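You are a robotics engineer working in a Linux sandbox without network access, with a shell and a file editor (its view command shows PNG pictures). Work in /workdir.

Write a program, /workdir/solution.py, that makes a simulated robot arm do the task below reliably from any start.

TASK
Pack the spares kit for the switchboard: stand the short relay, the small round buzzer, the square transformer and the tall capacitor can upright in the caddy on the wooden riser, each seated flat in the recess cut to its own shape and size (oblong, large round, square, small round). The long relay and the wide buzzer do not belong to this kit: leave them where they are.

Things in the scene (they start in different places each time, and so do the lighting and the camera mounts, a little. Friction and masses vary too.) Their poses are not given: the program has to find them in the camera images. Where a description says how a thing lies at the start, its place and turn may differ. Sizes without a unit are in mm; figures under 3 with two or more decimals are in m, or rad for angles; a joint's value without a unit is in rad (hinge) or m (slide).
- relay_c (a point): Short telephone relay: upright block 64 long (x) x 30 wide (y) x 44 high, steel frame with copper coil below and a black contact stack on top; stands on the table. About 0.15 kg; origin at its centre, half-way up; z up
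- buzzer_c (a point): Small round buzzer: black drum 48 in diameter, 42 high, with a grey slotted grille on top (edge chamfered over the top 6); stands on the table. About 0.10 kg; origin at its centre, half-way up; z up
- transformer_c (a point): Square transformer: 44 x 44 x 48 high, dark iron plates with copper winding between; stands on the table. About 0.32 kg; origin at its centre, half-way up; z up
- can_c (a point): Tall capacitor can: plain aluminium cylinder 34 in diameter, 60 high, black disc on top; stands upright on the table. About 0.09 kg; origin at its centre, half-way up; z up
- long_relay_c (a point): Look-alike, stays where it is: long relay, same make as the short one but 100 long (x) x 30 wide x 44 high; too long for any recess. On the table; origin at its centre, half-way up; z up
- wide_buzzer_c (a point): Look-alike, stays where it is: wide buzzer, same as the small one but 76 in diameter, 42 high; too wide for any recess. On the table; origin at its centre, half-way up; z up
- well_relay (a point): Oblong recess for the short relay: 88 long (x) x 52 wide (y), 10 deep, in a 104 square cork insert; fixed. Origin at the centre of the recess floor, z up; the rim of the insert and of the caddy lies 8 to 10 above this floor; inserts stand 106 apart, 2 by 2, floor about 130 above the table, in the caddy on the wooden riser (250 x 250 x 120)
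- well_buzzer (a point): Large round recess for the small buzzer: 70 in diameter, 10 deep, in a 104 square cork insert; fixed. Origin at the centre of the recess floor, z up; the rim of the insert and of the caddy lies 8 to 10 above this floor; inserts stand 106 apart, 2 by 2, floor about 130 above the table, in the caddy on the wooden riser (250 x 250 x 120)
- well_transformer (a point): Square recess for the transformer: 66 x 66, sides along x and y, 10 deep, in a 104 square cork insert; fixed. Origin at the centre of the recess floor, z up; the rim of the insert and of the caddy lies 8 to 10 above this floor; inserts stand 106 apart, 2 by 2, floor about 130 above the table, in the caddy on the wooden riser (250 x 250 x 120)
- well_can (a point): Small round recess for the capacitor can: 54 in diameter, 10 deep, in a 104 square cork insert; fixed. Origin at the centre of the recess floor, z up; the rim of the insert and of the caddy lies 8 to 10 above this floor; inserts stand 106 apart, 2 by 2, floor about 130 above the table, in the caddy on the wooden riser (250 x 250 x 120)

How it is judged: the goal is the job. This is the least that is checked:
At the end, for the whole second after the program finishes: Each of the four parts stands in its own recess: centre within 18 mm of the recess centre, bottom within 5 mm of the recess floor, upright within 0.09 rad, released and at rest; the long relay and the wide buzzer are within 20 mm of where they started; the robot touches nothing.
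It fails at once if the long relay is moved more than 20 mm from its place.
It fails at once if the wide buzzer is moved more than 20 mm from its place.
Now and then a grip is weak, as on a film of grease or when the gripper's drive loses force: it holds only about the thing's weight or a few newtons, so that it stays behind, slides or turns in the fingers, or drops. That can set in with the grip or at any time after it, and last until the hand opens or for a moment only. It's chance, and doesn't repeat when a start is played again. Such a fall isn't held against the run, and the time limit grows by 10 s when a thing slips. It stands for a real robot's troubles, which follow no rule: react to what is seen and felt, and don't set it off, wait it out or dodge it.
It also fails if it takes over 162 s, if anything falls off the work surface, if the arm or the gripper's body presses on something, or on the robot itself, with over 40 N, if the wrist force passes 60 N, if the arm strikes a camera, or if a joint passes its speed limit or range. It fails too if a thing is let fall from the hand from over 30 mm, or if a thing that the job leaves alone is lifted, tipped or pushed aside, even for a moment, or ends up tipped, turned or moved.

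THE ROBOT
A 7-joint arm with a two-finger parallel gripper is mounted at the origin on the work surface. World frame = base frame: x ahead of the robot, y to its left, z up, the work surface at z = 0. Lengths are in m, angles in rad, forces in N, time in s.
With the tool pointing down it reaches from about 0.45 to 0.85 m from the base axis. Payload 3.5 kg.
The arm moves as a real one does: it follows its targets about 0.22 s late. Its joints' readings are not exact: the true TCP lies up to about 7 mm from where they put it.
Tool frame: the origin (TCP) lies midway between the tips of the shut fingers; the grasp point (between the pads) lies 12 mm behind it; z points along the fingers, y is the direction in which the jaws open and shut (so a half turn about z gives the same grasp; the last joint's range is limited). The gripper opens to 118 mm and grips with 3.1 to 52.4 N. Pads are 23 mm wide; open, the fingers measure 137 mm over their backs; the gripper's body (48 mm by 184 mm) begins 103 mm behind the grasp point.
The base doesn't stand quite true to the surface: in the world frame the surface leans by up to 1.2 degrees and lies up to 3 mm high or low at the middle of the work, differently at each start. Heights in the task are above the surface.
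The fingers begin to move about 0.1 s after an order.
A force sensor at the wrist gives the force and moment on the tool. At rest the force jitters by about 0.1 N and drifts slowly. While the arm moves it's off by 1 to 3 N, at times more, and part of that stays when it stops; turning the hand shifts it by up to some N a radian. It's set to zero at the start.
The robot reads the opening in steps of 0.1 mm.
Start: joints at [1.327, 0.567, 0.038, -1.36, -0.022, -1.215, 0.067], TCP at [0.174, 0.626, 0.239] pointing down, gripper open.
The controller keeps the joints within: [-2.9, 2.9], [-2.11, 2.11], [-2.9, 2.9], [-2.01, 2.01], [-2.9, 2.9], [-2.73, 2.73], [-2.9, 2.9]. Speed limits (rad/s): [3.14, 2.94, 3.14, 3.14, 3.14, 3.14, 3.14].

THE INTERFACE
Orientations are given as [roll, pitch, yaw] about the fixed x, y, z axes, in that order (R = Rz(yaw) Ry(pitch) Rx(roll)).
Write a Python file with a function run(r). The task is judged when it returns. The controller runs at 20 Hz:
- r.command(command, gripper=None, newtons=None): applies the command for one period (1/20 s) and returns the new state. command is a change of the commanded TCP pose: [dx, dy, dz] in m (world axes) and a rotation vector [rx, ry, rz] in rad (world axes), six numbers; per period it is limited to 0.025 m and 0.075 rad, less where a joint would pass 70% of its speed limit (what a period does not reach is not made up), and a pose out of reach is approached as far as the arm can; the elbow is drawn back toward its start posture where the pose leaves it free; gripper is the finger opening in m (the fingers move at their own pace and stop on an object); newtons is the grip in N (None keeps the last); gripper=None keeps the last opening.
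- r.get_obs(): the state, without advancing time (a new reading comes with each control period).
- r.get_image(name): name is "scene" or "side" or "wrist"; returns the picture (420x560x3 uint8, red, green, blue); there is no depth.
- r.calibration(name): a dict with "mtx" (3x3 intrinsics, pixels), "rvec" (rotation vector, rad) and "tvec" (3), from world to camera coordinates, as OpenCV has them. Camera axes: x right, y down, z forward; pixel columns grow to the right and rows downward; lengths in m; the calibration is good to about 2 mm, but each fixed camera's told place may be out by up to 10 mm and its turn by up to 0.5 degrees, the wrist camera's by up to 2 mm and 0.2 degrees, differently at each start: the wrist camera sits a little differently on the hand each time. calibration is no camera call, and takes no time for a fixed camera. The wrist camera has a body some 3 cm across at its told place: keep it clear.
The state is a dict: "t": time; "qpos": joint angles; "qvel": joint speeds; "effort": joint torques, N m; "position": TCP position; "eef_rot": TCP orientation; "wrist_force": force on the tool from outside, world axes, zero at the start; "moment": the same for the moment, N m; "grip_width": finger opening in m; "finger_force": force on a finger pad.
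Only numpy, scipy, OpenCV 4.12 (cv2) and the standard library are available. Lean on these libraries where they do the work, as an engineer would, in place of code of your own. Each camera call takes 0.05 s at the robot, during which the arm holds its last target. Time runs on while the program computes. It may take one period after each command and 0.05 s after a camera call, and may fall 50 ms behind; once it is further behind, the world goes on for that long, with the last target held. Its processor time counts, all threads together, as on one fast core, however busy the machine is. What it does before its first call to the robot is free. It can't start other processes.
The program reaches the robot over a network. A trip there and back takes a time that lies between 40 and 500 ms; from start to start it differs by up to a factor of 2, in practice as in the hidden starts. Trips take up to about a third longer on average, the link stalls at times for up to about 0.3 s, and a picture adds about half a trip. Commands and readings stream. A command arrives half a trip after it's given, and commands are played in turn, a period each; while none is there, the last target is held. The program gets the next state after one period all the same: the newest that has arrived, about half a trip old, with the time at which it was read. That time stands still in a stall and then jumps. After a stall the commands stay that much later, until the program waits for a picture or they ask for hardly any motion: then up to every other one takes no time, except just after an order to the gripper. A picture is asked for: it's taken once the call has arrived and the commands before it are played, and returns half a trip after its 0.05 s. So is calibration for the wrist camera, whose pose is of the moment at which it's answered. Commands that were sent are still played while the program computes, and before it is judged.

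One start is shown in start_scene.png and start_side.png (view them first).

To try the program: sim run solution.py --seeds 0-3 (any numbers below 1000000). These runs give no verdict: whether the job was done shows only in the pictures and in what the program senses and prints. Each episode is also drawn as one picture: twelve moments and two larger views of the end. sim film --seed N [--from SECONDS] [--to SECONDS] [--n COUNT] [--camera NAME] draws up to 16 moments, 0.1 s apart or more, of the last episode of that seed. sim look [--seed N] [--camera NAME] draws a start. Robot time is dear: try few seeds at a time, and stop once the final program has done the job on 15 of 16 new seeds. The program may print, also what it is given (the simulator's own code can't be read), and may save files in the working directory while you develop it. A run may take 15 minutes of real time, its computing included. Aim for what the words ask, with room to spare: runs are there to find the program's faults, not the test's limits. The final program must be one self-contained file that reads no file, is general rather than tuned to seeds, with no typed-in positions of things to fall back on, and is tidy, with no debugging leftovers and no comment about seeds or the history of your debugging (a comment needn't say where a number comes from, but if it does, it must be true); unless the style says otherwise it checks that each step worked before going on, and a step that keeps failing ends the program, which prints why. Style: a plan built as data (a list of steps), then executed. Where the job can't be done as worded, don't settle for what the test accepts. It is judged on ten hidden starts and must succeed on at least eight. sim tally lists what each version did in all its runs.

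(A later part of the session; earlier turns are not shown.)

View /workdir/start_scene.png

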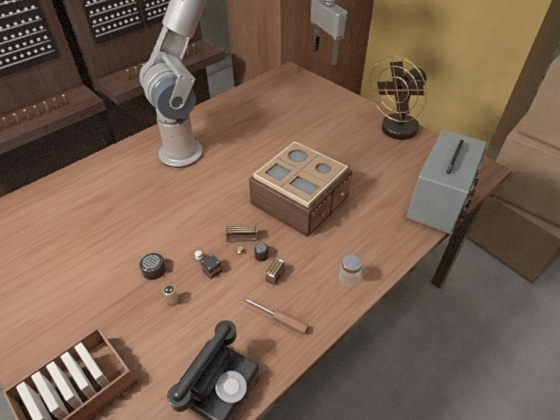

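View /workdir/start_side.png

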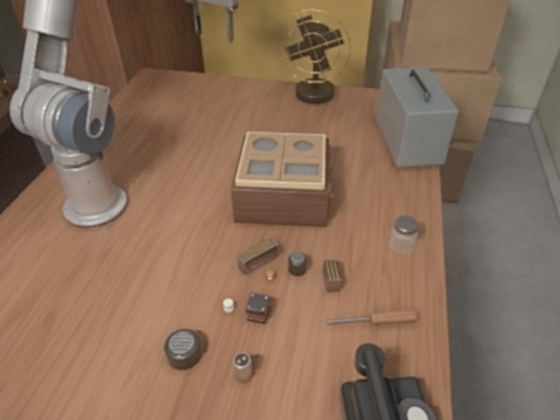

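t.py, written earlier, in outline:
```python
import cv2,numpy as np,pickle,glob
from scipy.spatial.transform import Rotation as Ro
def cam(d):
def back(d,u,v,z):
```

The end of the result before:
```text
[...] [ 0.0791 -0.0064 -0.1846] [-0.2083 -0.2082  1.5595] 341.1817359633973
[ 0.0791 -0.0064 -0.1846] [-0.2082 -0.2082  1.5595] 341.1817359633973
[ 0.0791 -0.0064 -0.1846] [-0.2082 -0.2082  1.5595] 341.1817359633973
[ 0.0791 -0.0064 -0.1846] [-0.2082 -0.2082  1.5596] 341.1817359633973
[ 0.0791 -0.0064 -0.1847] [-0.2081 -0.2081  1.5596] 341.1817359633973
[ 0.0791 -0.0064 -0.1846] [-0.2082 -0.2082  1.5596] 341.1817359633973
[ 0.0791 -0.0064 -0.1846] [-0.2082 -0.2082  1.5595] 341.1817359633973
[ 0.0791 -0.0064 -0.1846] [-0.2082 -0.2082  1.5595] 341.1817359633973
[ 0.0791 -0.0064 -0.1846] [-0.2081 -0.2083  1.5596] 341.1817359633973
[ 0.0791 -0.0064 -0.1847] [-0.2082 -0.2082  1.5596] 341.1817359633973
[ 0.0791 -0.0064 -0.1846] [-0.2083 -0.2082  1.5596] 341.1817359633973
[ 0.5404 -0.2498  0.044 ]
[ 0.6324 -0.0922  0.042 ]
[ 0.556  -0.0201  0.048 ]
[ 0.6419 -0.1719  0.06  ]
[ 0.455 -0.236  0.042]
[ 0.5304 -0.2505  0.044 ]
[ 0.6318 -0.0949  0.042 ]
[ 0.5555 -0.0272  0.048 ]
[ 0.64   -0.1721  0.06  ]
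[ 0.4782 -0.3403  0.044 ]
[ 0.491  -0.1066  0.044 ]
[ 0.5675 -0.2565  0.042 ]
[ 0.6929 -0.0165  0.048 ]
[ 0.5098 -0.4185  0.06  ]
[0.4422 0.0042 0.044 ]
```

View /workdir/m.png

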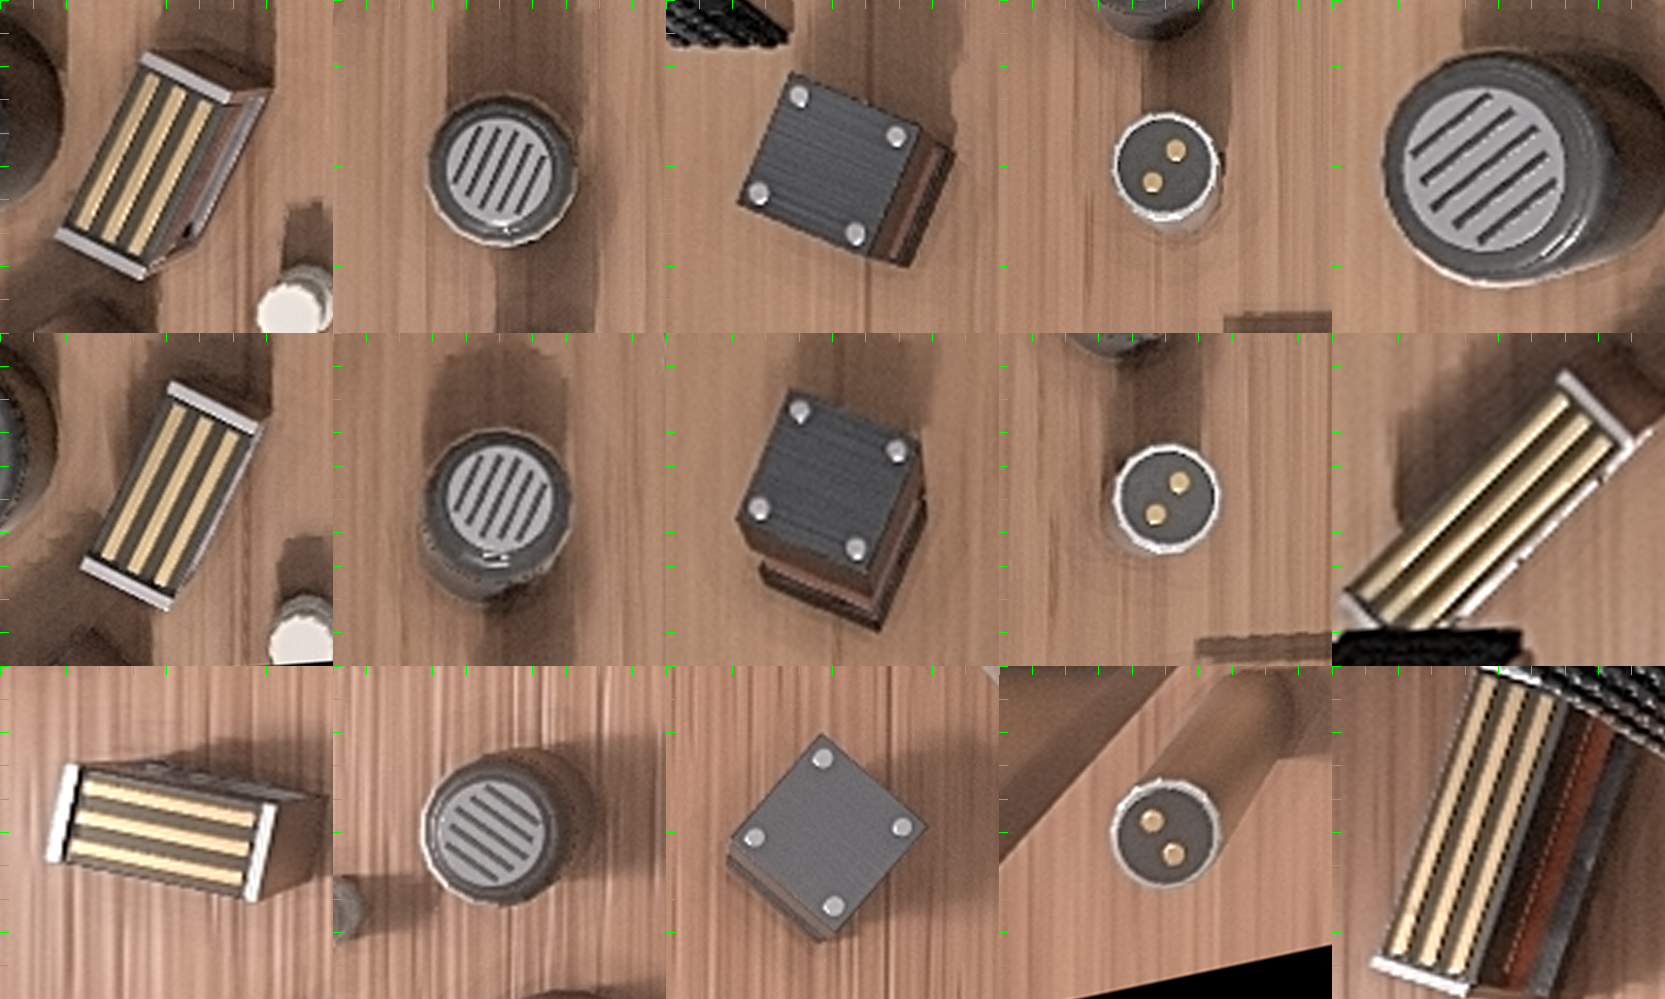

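```bash
cd /workdir; cat > vis.py <<'E'
from dataclasses import dataclass
import cv2
import numpy as np
from scipy.ndimage import map_coordinates
from scipy.optimize import least_squares
from scipy.spatial.transform import Rotation

WOOD, DARK, STEEL, BRASS = (165, 118, 92), (78, 78, 78), (185, 185, 188), (225, 195, 135)
CORK, FELT = (200, 155, 115), (135, 135, 135)
DRAW_RES = 0.00025

def features(rgb):
    rgb = rgb.astype(np.float32) + 12
    red, blue = rgb[..., 0], rgb[..., 2]
    return np.dstack([np.log(rgb.mean(axis=2)), 3 * (red - blue) / (red + blue)])

def box(length, width, x=0, y=0):
    return lambda u, v: (abs(u - x) <= length / 2) & (abs(v - y) <= width / 2)
def disc(diameter, x=0, y=0):
    return lambda u, v: np.hypot(u - x, v - y) <= diameter / 2

class Face:
    def __init__(self, layers, period, steps, ground=WOOD, weights=(1, 1), margin=0):
        axis = np.arange(-280, 281) * DRAW_RES * 1000
        u, v = np.meshgrid(axis, axis)
        picture = np.full(u.shape + (3,), ground, np.uint8)
        for shape, colour in layers:
            picture[shape(u, v)] = colour
        self.picture = picture
        self.outside = cv2.distanceTransform(np.uint8(~layers[0][0](u, v)), cv2.DIST_L2, 5) * DRAW_RES
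        self.period, self.weights = period, np.float32(weights)
        self.turns = np.arange(steps) * period / steps
        self.sampled = (self.outside <= margin) & (u % 1 == 0) & (v % 1 == 0)
        self.points = np.c_[u[self.sampled], v[self.sampled], 0 * u[self.sampled]] / 1000

def relay_face(length):
    return Face([(box(length, 30), DARK)] + [(box(4, 30, x=s * (length / 2 - 2)), STEEL) for s in (-1, 1)]
                + [(box(length - 12, 4, y=y), BRASS) for y in (-8.5, 0, 8.5)], np.pi, 24)
def buzzer_face(diameter):
    g = diameter * 0.67
    return Face([(disc(diameter - 6), DARK), (disc(g), STEEL)]
                + [(box(0.9 * g * np.sqrt(1 - (k / 3) ** 2), 2, y=k * g / 6), DARK) for k in range(-2, 3)], np.pi, 12)
F = dict(relay=(relay_face(64), .044), long=(relay_face(100), .044), buzzer=(buzzer_face(48), .042), wide=(buzzer_face(76), .042),
  transformer=(Face([(box(44, 44), DARK)] + [(disc(6, x, y), STEEL) for x in (-16, 16) for y in (-16, 16)], np.pi / 2, 9), .048),
  can=(Face([(disc(34), STEEL), (disc(29), DARK)] + [(disc(6, x), BRASS) for x in (-6, 6)], np.pi, 6), .06))

def plane_image(d, ft, origin, shape, res):
    K, R, t = d
    H = K @ np.c_[R[:, 0] * res, R[:, 1] * res, R @ origin + t]
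    return cv2.warpPerspective(ft, H, shape, flags=cv2.WARP_INVERSE_MAP | cv2.INTER_LINEAR)
def search(d, ft, face, c, half, res=.0015):
    n = int(2 * half / res); o = c - [half, half, 0]
    im = plane_image(d, ft, o, (n, n), res)
    src = features(cv2.GaussianBlur(face.picture, (0, 0), 4))
    k = int((np.linalg.norm(face.points, axis=1).max() + .005) / res)
    S = []
    for a in face.turns:
        M = cv2.getRotationMatrix2D((280, 280), -np.degrees(a), DRAW_RES / res); M[:, 2] += k - 280
        T = cv2.warpAffine(src, M, (2 * k + 1,) * 2); m = cv2.warpAffine(np.uint8(face.outside < .004), M, (2 * k + 1,) * 2)
        S.append(np.nan_to_num(cv2.matchTemplate(im, T, cv2.TM_CCOEFF_NORMED, mask=m), posinf=0, neginf=0))
    S = np.array(S); best = S.max(0); out = []
    ok = cv2.erode(np.uint8(im[..., 0] > 1), np.ones((k, k)))[k:-k, k:-k]; best *= ok
    for _ in range(3):
        _, s, _, (x, y) = cv2.minMaxLoc(best); out.append((s, np.r_[o + [(x + k) * res, (y + k) * res, 0], face.turns[S[:, y, x].argmax()]]))
        cv2.circle(best, (x, y), 25, 0, -1)
    return out
def unit(a):
    a = a - a.mean(0); return (a / (np.linalg.norm(a) + 1e-9)).ravel()
def fit(d, ft, face, p0):
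    K, R, t = d; px = (R @ p0[:3] + t)[2] / K[0, 0]
    T = unit(features(cv2.GaussianBlur(face.picture, (0, 0), .75 * px / DRAW_RES))[face.sampled])
    def res(p):
        P = (Rotation.from_rotvec([0, 0, p[3]]).apply(face.points) + p[:3]) @ R.T + t; uv = P @ K.T; uv = uv[:, :2] / uv[:, 2:]
        return unit(np.stack([map_coordinates(ft[..., c], uv.T[::-1], order=1, output=float) for c in (0, 1)], 1)) - T
    s = least_squares(res, p0, x_scale=[.001, .001, .004, .04], max_nfev=20, method='trf')
    return 1 - s.cost, s.x
E
cat > t2.py <<'E'
from t import *
from vis import *
import time
rows=[]
for f in sorted(glob.glob('d/e1*')):
  D,L=pickle.load(open(f,'rb'));row=[]
  for n,(face,h) in F.items():
    print(n);A=0;b=0;ims=[]
    for i in (4,5,6,7,8):
        d=cam(D[i]);ft=features(cv2.GaussianBlur(D[i]['im'],(0,0),.7));t0=time.time()
        C=search(d,ft,face,np.array([.57,-.2,h]),.3);t1=time.time()
        Q=[fit(d,ft,face,c[1]) for c in C]
        print('  ',i,np.round([c[0] for c in C],2),np.round([q[0] for q in Q],2),Q[0][1],'%.2f %.2f'%(t1-t0,time.time()-t1))
        if Q[0][0]>.8 and C[0][0]>.6:
            e=-d[1].T@d[2];w=Q[0][1][:3]-e;w/=np.linalg.norm(w);P=np.eye(3)-np.outer(w,w);A=A+P;b=b+P@e
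            if i>5:
              im=rect(D[i],Q[0][1][:3],.055,.0004);ims.append(cv2.warpAffine(im,cv2.getRotationMatrix2D((137.5,137.5),-np.degrees(Q[0][1][3]),1),(275,275)))
    try:print('  tri',np.linalg.solve(A,b))
    except: pass
    row.append(np.uint8(np.mean(ims,0)) if ims else np.zeros((275,275,3),np.uint8))
  rows.append(np.hstack(row))
rows.append(np.hstack([cv2.resize(f.picture[60:501,60:501],(275,275)) for f,h in F.values()]))
cv2.imwrite('m.png',np.vstack(rows)[...,::-1])
E
python3 t2.py
```

View /workdir/m.png

```text
relay
   4 [0.36 0.34 0.26] [0.59 0.47 0.27] [ 0.5305 -0.2516  0.0386  1.1144] 2.00 0.12
   5 [0.39 0.28 0.26] [0.63 0.39 0.31] [ 0.5312 -0.2507  0.0389  1.1146] 2.30 0.20
   6 [0.51 0.28 0.22] [0.77 0.4  0.26] [ 0.531  -0.2501  0.0385  1.1162] 2.28 0.18
   7 [0.43 0.28 0.25] [0.72 0.36 0.1 ] [ 0.5297 -0.2506  0.0378  1.1146] 2.24 0.18
   8 [0.52 0.26 0.23] [0.78 0.24 0.16] [ 0.5303 -0.2502  0.039   1.1141] 2.27 0.15
long
   4 [0.38 0.25 0.23] [0.52 0.23 0.33] [ 0.47   -0.3499  0.0367  0.7782] 1.32 0.23
   5 [0.23 0.23 0.21] [0.35 0.23 0.21] [ 0.5248 -0.2667  0.0459  1.1079] 1.19 0.22
   6 [0.3  0.28 0.25] [0.41 0.4  0.35] [ 0.5251 -0.2662  0.0442  1.1111] 1.28 0.25
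   7 [0.28 0.19 0.18] [0.41 0.17 0.23] [ 0.5235 -0.2648  0.042   1.1209] 1.34 0.22
   8 [0.29 0.24 0.22] [0.39 0.19 0.16] [ 0.5408 -0.2312  0.0507  1.116 ] 1.07 0.25
buzzer
   4 [0.66 0.45 0.42] [0.86 0.28 0.26] [ 0.6321 -0.0967  0.0289  1.1249] 0.76 0.15
   5 [0.72 0.46 0.41] [0.85 0.34 0.2 ] [ 0.6327 -0.0947  0.0393  1.1382] 0.85 0.14
   6 [0.73 0.41 0.4 ] [0.88 0.31 0.15] [ 0.6316 -0.0909  0.0325  1.1383] 0.85 0.09
   7 [0.71 0.47 0.41] [0.89 0.21 0.23] [ 0.631  -0.0942  0.0328  1.1348] 0.83 0.14
   8 [0.76 0.46 0.46] [0.88 0.34 0.27] [ 0.6323 -0.0929  0.0359  1.1305] 0.86 0.14
  tri [ 0.6323 -0.0943  0.04  ]
wide
   4 [0.35 0.32 0.28] [0.35 0.34 0.32] [ 0.6254 -0.1145 -0.0315  2.7487] 1.16 0.32
   5 [0.65 0.35 0.28] [0.83 0.3  0.33] [ 0.4358 -0.2382  0.0124  0.6647] 1.22 0.27
   6 [0.59 0.35 0.25] [0.82 0.28 0.45] [ 0.4356 -0.2375  0.0204  0.6649] 1.17 0.23
   7 [0.33 0.27 0.25] [0.25 0.45 0.43] [ 0.623  -0.1022  0.0153  2.0941] 1.13 0.24
   8 [0.64 0.43 0.33] [0.83 0.32 0.3 ] [ 0.439  -0.2385  0.0191  0.6655] 1.13 0.28
  tri [ 0.4433 -0.2374  0.029 ]
transformer
   4 [0.72 0.38 0.33] [0.8  0.35 0.24] [ 0.5523 -0.0201  0.0351  1.1694] 0.77 0.18
   5 [0.71 0.42 0.4 ] [0.78 0.27 0.4 ] [ 0.5509 -0.013   0.0289  1.1717] 0.69 0.18
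   6 [0.67 0.42 0.41] [0.72 0.25 0.31] [ 0.5507 -0.0129  0.0355  1.1817] 0.77 0.17
   7 [0.77 0.37 0.34] [0.77 0.16 0.33] [ 0.5504 -0.0174  0.0363  1.1742] 0.79 0.18
   8 [0.79 0.41 0.41] [0.81 0.33 0.34] [ 0.5533 -0.0168  0.0395  1.1791] 0.80 0.18
  tri [ 0.5543 -0.0199  0.0452]
can
   4 [0.77 0.4  0.36] [0.9  0.31 0.23] [ 0.641  -0.1766  0.0458  0.9437] 0.47 0.14
   5 [0.8  0.41 0.35] [0.91 0.36 0.09] [ 0.6409 -0.1707  0.0426  0.9441] 0.43 0.13
   6 [0.79 0.42 0.37] [0.94 0.29 0.14] [ 0.6406 -0.1699  0.0483  0.942 ] 0.47 0.15
   7 [0.78 0.37 0.36] [0.93 0.23 0.4 ] [ 0.6401 -0.174   0.0481  0.9419] 0.45 0.14
   8 [0.78 0.4  0.37] [0.94 0.34 0.33] [ 0.6425 -0.1705  0.0467  0.9284] 0.45 0.13
  tri [ 0.6412 -0.1716  0.0577]
relay
   4 [0.45 0.41 0.31] [0.58 0.49 0.49] [ 0.5679 -0.1241  0.0462  2.3627] 2.25 0.17
   5 [0.55 0.38 0.26] [0.61 0.49 0.14] [ 0.5681 -0.1263  0.0439  2.3561] 2.18 0.18
   6 [0.68 0.57 0.45] [0.77 0.68 0.67] [ 0.5676 -0.1246  0.0417  2.3574] 2.16 0.10
   7 [0.63 0.62 0.39] [0.75 0.68 0.65] [ 0.5665 -0.1238  0.0412  2.362 ] 2.22 0.17
   8 [0.7  0.45 0.31] [0.74 0.65 0.57] [ 0.5671 -0.1233  0.043   2.3562] 2.28 0.17
long
   4 [0.45 0.3  0.25] [0.57 0.35 0.27] [ 0.6377 -0.0613  0.0419  0.6282] 1.32 0.25
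   5 [0.41 0.34 0.27] [0.56 0.36 0.34] [ 0.6385 -0.0624  0.042   0.6308] 1.34 0.22
   6 [0.64 0.42 0.35] [0.74 0.46 0.45] [ 0.638  -0.0612  0.0414  0.6324] 1.28 0.26
   7 [0.63 0.39 0.36] [0.74 0.45 0.38] [ 0.6369 -0.06    0.0405  0.6303] 1.34 0.25
   8 [0.47 0.41 0.33] [0.68 0.42 0.42] [ 0.6378 -0.059   0.0414  0.6315] 1.36 0.24
buzzer
   4 [0.48 0.47 0.43] [0.47 0.64 0.41] [ 0.6846 -0.379   0.0112  2.9646] 0.88 0.16
   5 [0.53 0.47 0.46] [0.7  0.46 0.33] [ 0.4965 -0.466   0.0039  1.6233] 0.90 0.15
   6 [0.51 0.43 0.4 ] [0.46 0.09 0.32] [ 0.5167 -0.4352  0.0491  1.3023] 0.89 0.16
   7 [0.44 0.43 0.4 ] [0.34 0.26 0.3 ] [ 0.5802 -0.2653  0.0055  1.7856] 0.92 0.17
   8 [0.46 0.41 0.4 ] [0.41 0.3  0.46] [0.8329 0.0865 0.0189 1.7006] 0.91 0.15
wide
   4 [0.52 0.46 0.29] [0.65 0.52 0.27] [ 0.4042 -0.3882  0.0082  2.2799] 1.20 0.31
   5 [0.48 0.36 0.3 ] [0.58 0.38 0.15] [ 0.4317 -0.3557  0.049   2.3127] 1.18 0.30
   6 [0.46 0.31 0.31] [0.48 0.28 0.35] [ 0.4106 -0.3647  0.0189  2.3031] 1.21 0.26
   7 [0.41 0.3  0.29] [0.35 0.34 0.46] [ 0.4698 -0.3101  0.0154  0.0027] 1.18 0.30
   8 [0.3  0.28 0.27] [0.3  0.43 0.45] [0.7985 0.0393 0.0064 1.5741] 1.22 0.29
transformer
   4 [0.41 0.4  0.38] [0.37 0.31 0.31] [ 0.4414 -0.1996  0.0408  0.4676] 0.84 0.21
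   5 [0.66 0.46 0.41] [0.78 0.37 0.35] [ 0.4785 -0.2937  0.0264  0.5804] 0.62 0.12
   6 [0.63 0.48 0.39] [0.79 0.33 0.31] [ 0.4788 -0.2918  0.0326  0.5864] 0.64 0.12
   7 [0.43 0.41 0.36] [0.52 0.35 0.37] [ 0.4748 -0.302   0.0263  0.5869] 0.59 0.15
   8 [0.45 0.39 0.39] [0.31 0.34 0.33] [ 0.4062 -0.2316  0.0266  0.5492] 0.70 0.12
can
   4 [0.32 0.32 0.31] [0.17 0.22 0.31] [ 0.5138 -0.2444  0.1218  2.1711] 0.46 0.13
   5 [0.83 0.37 0.35] [0.85 0.16 0.24] [ 0.417  -0.2318  0.0535  0.3456] 0.45 0.13
   6 [0.86 0.38 0.38] [0.89 0.26 0.37] [ 0.4162 -0.2305  0.053   0.3378] 0.46 0.14
   7 [0.85 0.38 0.37] [0.88 0.33 0.36] [ 0.4144 -0.2324  0.0527  0.3389] 0.44 0.13
   8 [0.89 0.38 0.36] [0.91 0.32 0.37] [ 0.4164 -0.2293  0.0528  0.3296] 0.49 0.15
  tri [ 0.4179 -0.2304  0.0558]
relay
   4 [0.42 0.31 0.29] [0.64 0.5  0.45] [ 0.4912 -0.1066  0.0481  2.9402] 2.22 0.17
   5 [0.39 0.3  0.27] [0.61 0.49 0.31] [ 0.4913 -0.1087  0.0473  2.9357] 1.89 0.19
   6 [0.32 0.23 0.2 ] [0.53 0.35 0.27] [0.4571 0.0021 0.0667 1.2457] 2.34 0.21
   7 [0.46 0.31 0.21] [0.72 0.46 0.28] [ 0.4914 -0.1059  0.0484  2.9386] 1.95 0.18
   8 [0.45 0.3  0.22] [0.72 0.4  0.23] [ 0.4922 -0.1084  0.0466  2.9354] 2.33 0.17
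long
   4 [0.3  0.26 0.2 ] [0.54 0.4  0.25] [0.4365 0.0054 0.0471 1.2474] 1.17 0.26
   5 [0.23 0.22 0.22] [0.35 0.19 0.36] [ 0.4046 -0.039   0.0642  2.5601] 1.37 0.21
   6 [0.3  0.2  0.18] [0.42 0.27 0.21] [ 0.4427 -0.0038  0.0545  1.2495] 0.94 0.24
   7 [0.28 0.23 0.2 ] [0.43 0.56 0.37] [ 0.4724 -0.1027  0.0452  2.9401] 1.30 0.26
   8 [0.26 0.25 0.21] [0.42 0.33 0.25] [ 0.4737 -0.1037  0.0424  2.9356] 1.33 0.25
buzzer
   4 [0.65 0.51 0.46] [0.69 0.26 0.47] [ 0.5609 -0.2663  0.0246  2.5178] 0.76 0.12
   5 [0.68 0.49 0.4 ] [0.84 0.42 0.37] [ 0.5615 -0.2587  0.027   2.5268] 0.74 0.14
   6 [0.66 0.44 0.35] [0.82 0.15 0.45] [ 0.5605 -0.2584  0.0286  2.5232] 0.86 0.13
   7 [0.63 0.48 0.43] [0.64 0.01 0.31] [ 0.5617 -0.2597  0.0349  2.5258] 0.63 0.09
   8 [0.73 0.37 0.31] [0.85 0.31 0.38] [ 0.5651 -0.2581  0.0341  2.5243] 0.62 0.09
  tri [ 0.5656 -0.2564  0.0448]
wide
   4 [0.69 0.35 0.31] [0.78 0.2  0.35] [ 0.5745 -0.3707  0.0214  2.917 ] 1.13 0.31
   5 [0.7  0.35 0.29] [0.75 0.21 0.22] [ 0.575  -0.3591  0.0266  2.9074] 1.15 0.28
   6 [0.68 0.27 0.27] [0.73 0.39 0.37] [ 0.5746 -0.3594  0.0291  2.9127] 1.12 0.27
   7 [0.35 0.3  0.3 ] [0.14 0.34 0.25] [ 0.6955 -0.01    0.0088 -0.0392] 0.94 0.23
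   8 [0.29 0.27 0.26] [0.43 0.16 0.32] [0.4405 0.0239 0.06   1.2669] 1.18 0.29
transformer
   4 [0.8  0.38 0.37] [0.78 0.24 0.33] [ 0.694  -0.017   0.028   0.8603] 0.58 0.11
   5 [0.7  0.44 0.42] [0.8  0.32 0.28] [ 0.6941 -0.0095  0.0256  0.8537] 0.58 0.16
   6 [0.49 0.44 0.4 ] [0.35 0.26 0.19] [ 0.6889 -0.0258  0.0544  0.9835] 0.83 0.18
   7 [0.79 0.37 0.34] [0.8  0.15 0.25] [ 0.6927 -0.0138  0.034   0.8535] 0.80 0.18
   8 [0.46 0.41 0.38] [0.24 0.29 0.33] [ 0.5697 -0.25    0.0778  0.0003] 0.81 0.20
can
   4 [0.37 0.34 0.29] [0.2  0.15 0.28] [ 0.7173 -0.037  -0.2476  1.4247] 0.45 0.13
   5 [0.83 0.39 0.38] [0.86 0.24 0.39] [ 0.509  -0.4206  0.0597  2.1273] 0.44 0.12
   6 [0.85 0.41 0.37] [0.89 0.16 0.26] [ 0.5088 -0.4201  0.0591  2.1275] 0.45 0.12
   7 [0.38 0.31 0.31] [0.18 0.27 0.08] [ 0.6975  0.0055 -0.0161  1.5415] 0.44 0.14
   8 [0.33 0.32 0.29] [0.41 0.28 0.44] [ 0.3649  0.0608 -0.0042 -0.0872] 0.46 0.14
  tri [ 0.508  -0.4216  0.0573]
```

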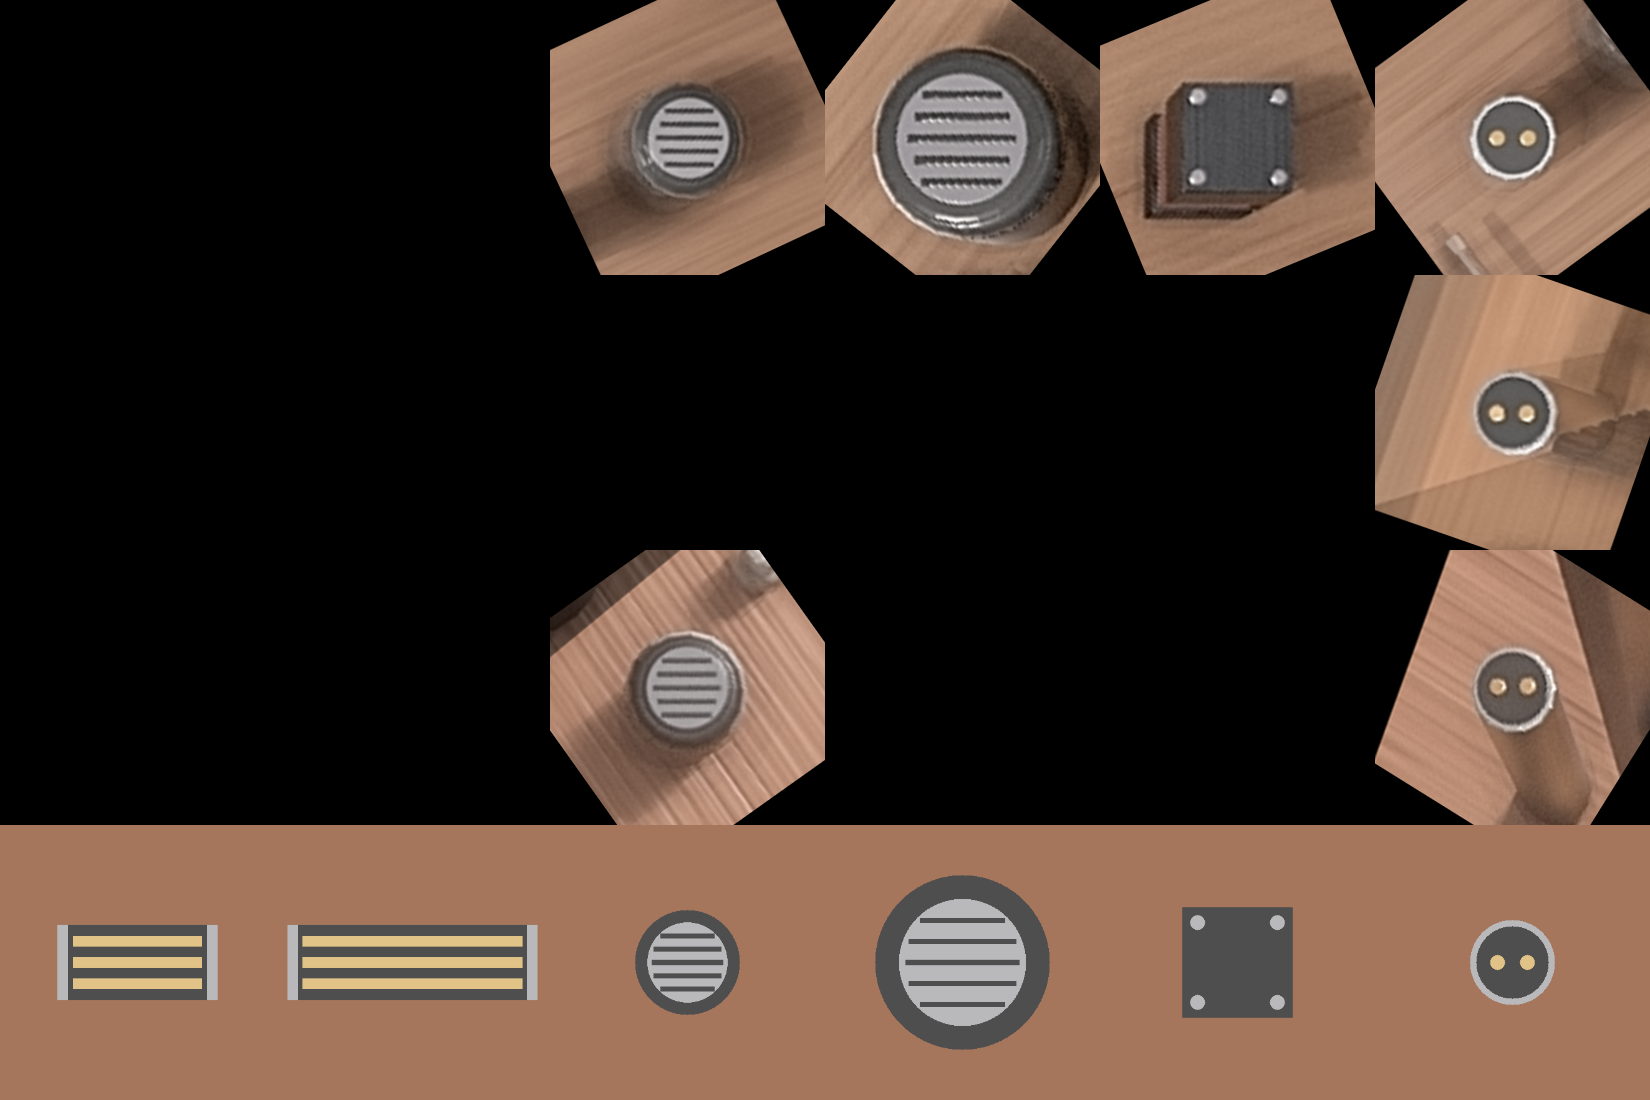

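```bash
cd /workdir; cat > t3.py <<'E'
from t import *
from vis import *
fs=sorted(glob.glob('d/e1*'))
G=[(0,'relay',[.531,-.25,.04,1.115],(4,5,6,7,8),8),(1,'relay',[.567,-.124,.043,2.357],(4,5,6,7,8),7),(1,'long',[.638,-.061,.042,.63],(4,5,6,7,8),7),(0,'buzzer',[.632,-.094,.04,1.13],(4,5,6,7,8),7),(0,'wide',[.452,-.237,.04,.665],(5,6,8),6),(2,'wide',[.58,-.355,.043,2.91],(4,5,6),6),(0,'transformer',[.554,-.02,.045,1.17],(4,5,6,7,8),7),(0,'can',[.641,-.1716,.058,.94],(4,5,6,7,8),6)]
ims=[]
for k,n,p,vs,show in G:
    D,L=pickle.load(open(fs[k],'rb'));A=0;b=0;face=F[n][0]
    for i in vs:
        d=cam(D[i]);ft=features(cv2.GaussianBlur(D[i]['im'],(0,0),.7))
        c=search(d,ft,face,np.array(p[:3]),.085)[0][1];s,q=fit(d,ft,face,c)
        e=-d[1].T@d[2];w=q[:3]-e;w/=np.linalg.norm(w);P=np.eye(3)-np.outer(w,w);A=A+P;b=b+P@e
    c=np.linalg.solve(A,b);print(n,c)
    im=rect(D[show],c,.06,.00025);im=cv2.warpAffine(im,cv2.getRotationMatrix2D((240,240),-np.degrees(q[3]),1),(480,480))[20:460,20:460].copy()
    for j in range(20,440,20): cv2.line(im,(j,0),(j,12 if j%40==20 else 5),(0,255,0));cv2.line(im,(0,j),(12 if j%40==20 else 5,j),(0,255,0))
    ims.append(im)
    g=im.mean(2)
    if 'relay'==n: print(g[140:301:4,180:260].mean(1).round(),g[215:226,80:361:4].mean(0).round())
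    if n in('buzzer','wide'): print(g[100:341:4,210:230].mean(1).round())
for k in (0,1,2):
    D,L=pickle.load(open(fs[k],'rb')); ft=features(D[2]['im']); ims.append(cv2.resize(np.uint8(np.clip(ft[...,1]*250,0,255))[:,60:480],(440,440))[...,None].repeat(3,2))
ft=features(D[7]['im']); ims.append(cv2.resize(np.uint8(np.clip(ft[...,1]*250,0,255))[:,120:540],(440,440))[...,None].repeat(3,2))
cv2.imwrite('m.png',np.vstack([np.hstack(ims[i:i+4]) for i in (0,4,8)])[...,::-1])
def fk(q,p):
    T=np.eye(3);x=np.zeros(3)
    off=[[0,0,0],[p[4],0,p[0]],[0,0,0],[p[5],0,p[1]],[0,0,0],[p[6],0,p[2]],[0,0,0]]
    for a,o,qq in zip([[0,0,1],[0,1,0],[0,0,1],[0,-1,0],[0,0,1],[0,-1,0],[0,0,1]],off,q):
        x=x+T@o;T=T@Ro.from_rotvec(np.array(a)*qq).as_matrix()
    return x+T@[0,0,p[3]]
s=least_squares(lambda p:np.concatenate([fk(o['qpos'],p)-o['position'] for o in L[::4]]),[.3,.5,.4,.3,0,0,0]);print(s.x,abs(s.fun).max())
E
python3 t3.py
```

View /workdir/m.png

```text
relay [ 0.5308 -0.2504  0.0393]
[107.  98.  93.  89.  86.  65.  79.  81.  72. 157. 177. 174. 180.  88.  70.  80.  72.  78. 175. 176. 188. 188.  90.  69.  81.  74.  70. 171. 193.
 197. 169.  78.  75.  82.  81. 155. 160. 107. 114. 118. 113.] [ 70.  69.  55.  78. 219. 190. 218. 163.  23.  64. 201. 191. 188. 191. 191. 190. 195. 193. 197. 195. 192. 189. 188. 191. 189. 188. 183. 183. 186.
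 185. 185. 182. 182. 185. 184. 188. 184. 184. 185. 184. 190. 185. 185. 183. 183. 187. 181. 185. 180. 179. 185. 179. 184. 178. 179. 178. 179. 181.
 178. 180. 187. 136.  31. 126. 211. 190. 198. 110.  40.  47.  51.]
relay [ 0.5672 -0.1245  0.0419]
[138. 140. 139. 140. 144. 149. 108.  78.  71. 121. 206. 204. 210. 175.  77.  76.  80.  70. 148. 208. 194. 198. 173.  80.  75.  77.  68. 155. 213.
 192. 199. 155.  73.  83.  96.  68.  41.  49.  49.  50.  78.] [155. 156. 153. 149. 150. 229. 193. 200. 171.  61. 169. 239. 209. 207. 208. 207. 205. 207. 205. 205. 204. 203. 203. 202. 203. 203. 200. 201. 201.
 200. 196. 198. 196. 197. 195. 198. 198. 199. 200. 199. 200. 203. 202. 199. 198. 198. 198. 196. 196. 195. 194. 194. 196. 195. 195. 196. 194. 196.
 197. 197. 201. 204. 107.  47. 224. 204. 164. 175. 145. 139. 142.]
long [ 0.6378 -0.0608  0.0418]
buzzer [ 0.6323 -0.0943  0.04  ]
[143. 141. 135. 133. 134. 133. 132. 114.  76.  52.  60.  79.  64.  78. 160. 173. 167. 173.  76.  70. 154. 179. 175.  89.  63. 127. 180. 178. 137.
  51. 105. 182. 176. 173.  74.  87. 175. 179. 178.  95.  73. 162. 176. 172. 180. 118.  70.  90.  93.  74.  64.  88. 151.  81.  59.  73.  76.  79.
  85.  89.  90.]
wide [ 0.4457 -0.2367  0.0346]
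[ 74.  78.  82.  76.  75. 120. 176. 170. 164. 165. 169. 169.  87.  57. 116. 185. 166. 163. 167. 174. 104.  49.  85. 165. 179. 158. 164. 172. 150.
  51.  69. 143. 182. 160. 162. 169. 164.  65.  45.  90. 177. 170. 160. 164. 174. 124.  56.  67. 138. 174. 161. 158. 156. 157. 181. 201.  74.  85.
  89.  87. 102.]
wide [ 0.5785 -0.3532  0.0443]
[ 75.  73.  82.  87.  83.  76. 105. 166. 159. 155. 154. 158. 165. 110.  87.  83. 113. 165. 160. 157. 167. 132.  90.  85.  96. 164. 161. 157. 167.
 148.  83.  77.  78. 151. 164. 157. 163. 157.  90.  80.  77. 132. 165. 160. 159. 168. 108.  84.  80. 118. 168. 158. 155. 157. 161. 158. 105.  93.
 100. 101. 101.]
transformer [ 0.5542 -0.0197  0.0454]
can [ 0.6412 -0.1716  0.0577]
[ 1.0779  0.517   0.3343  1.0605 -0.1611  0.2282 -0.0136] 0.04374097526171963
```

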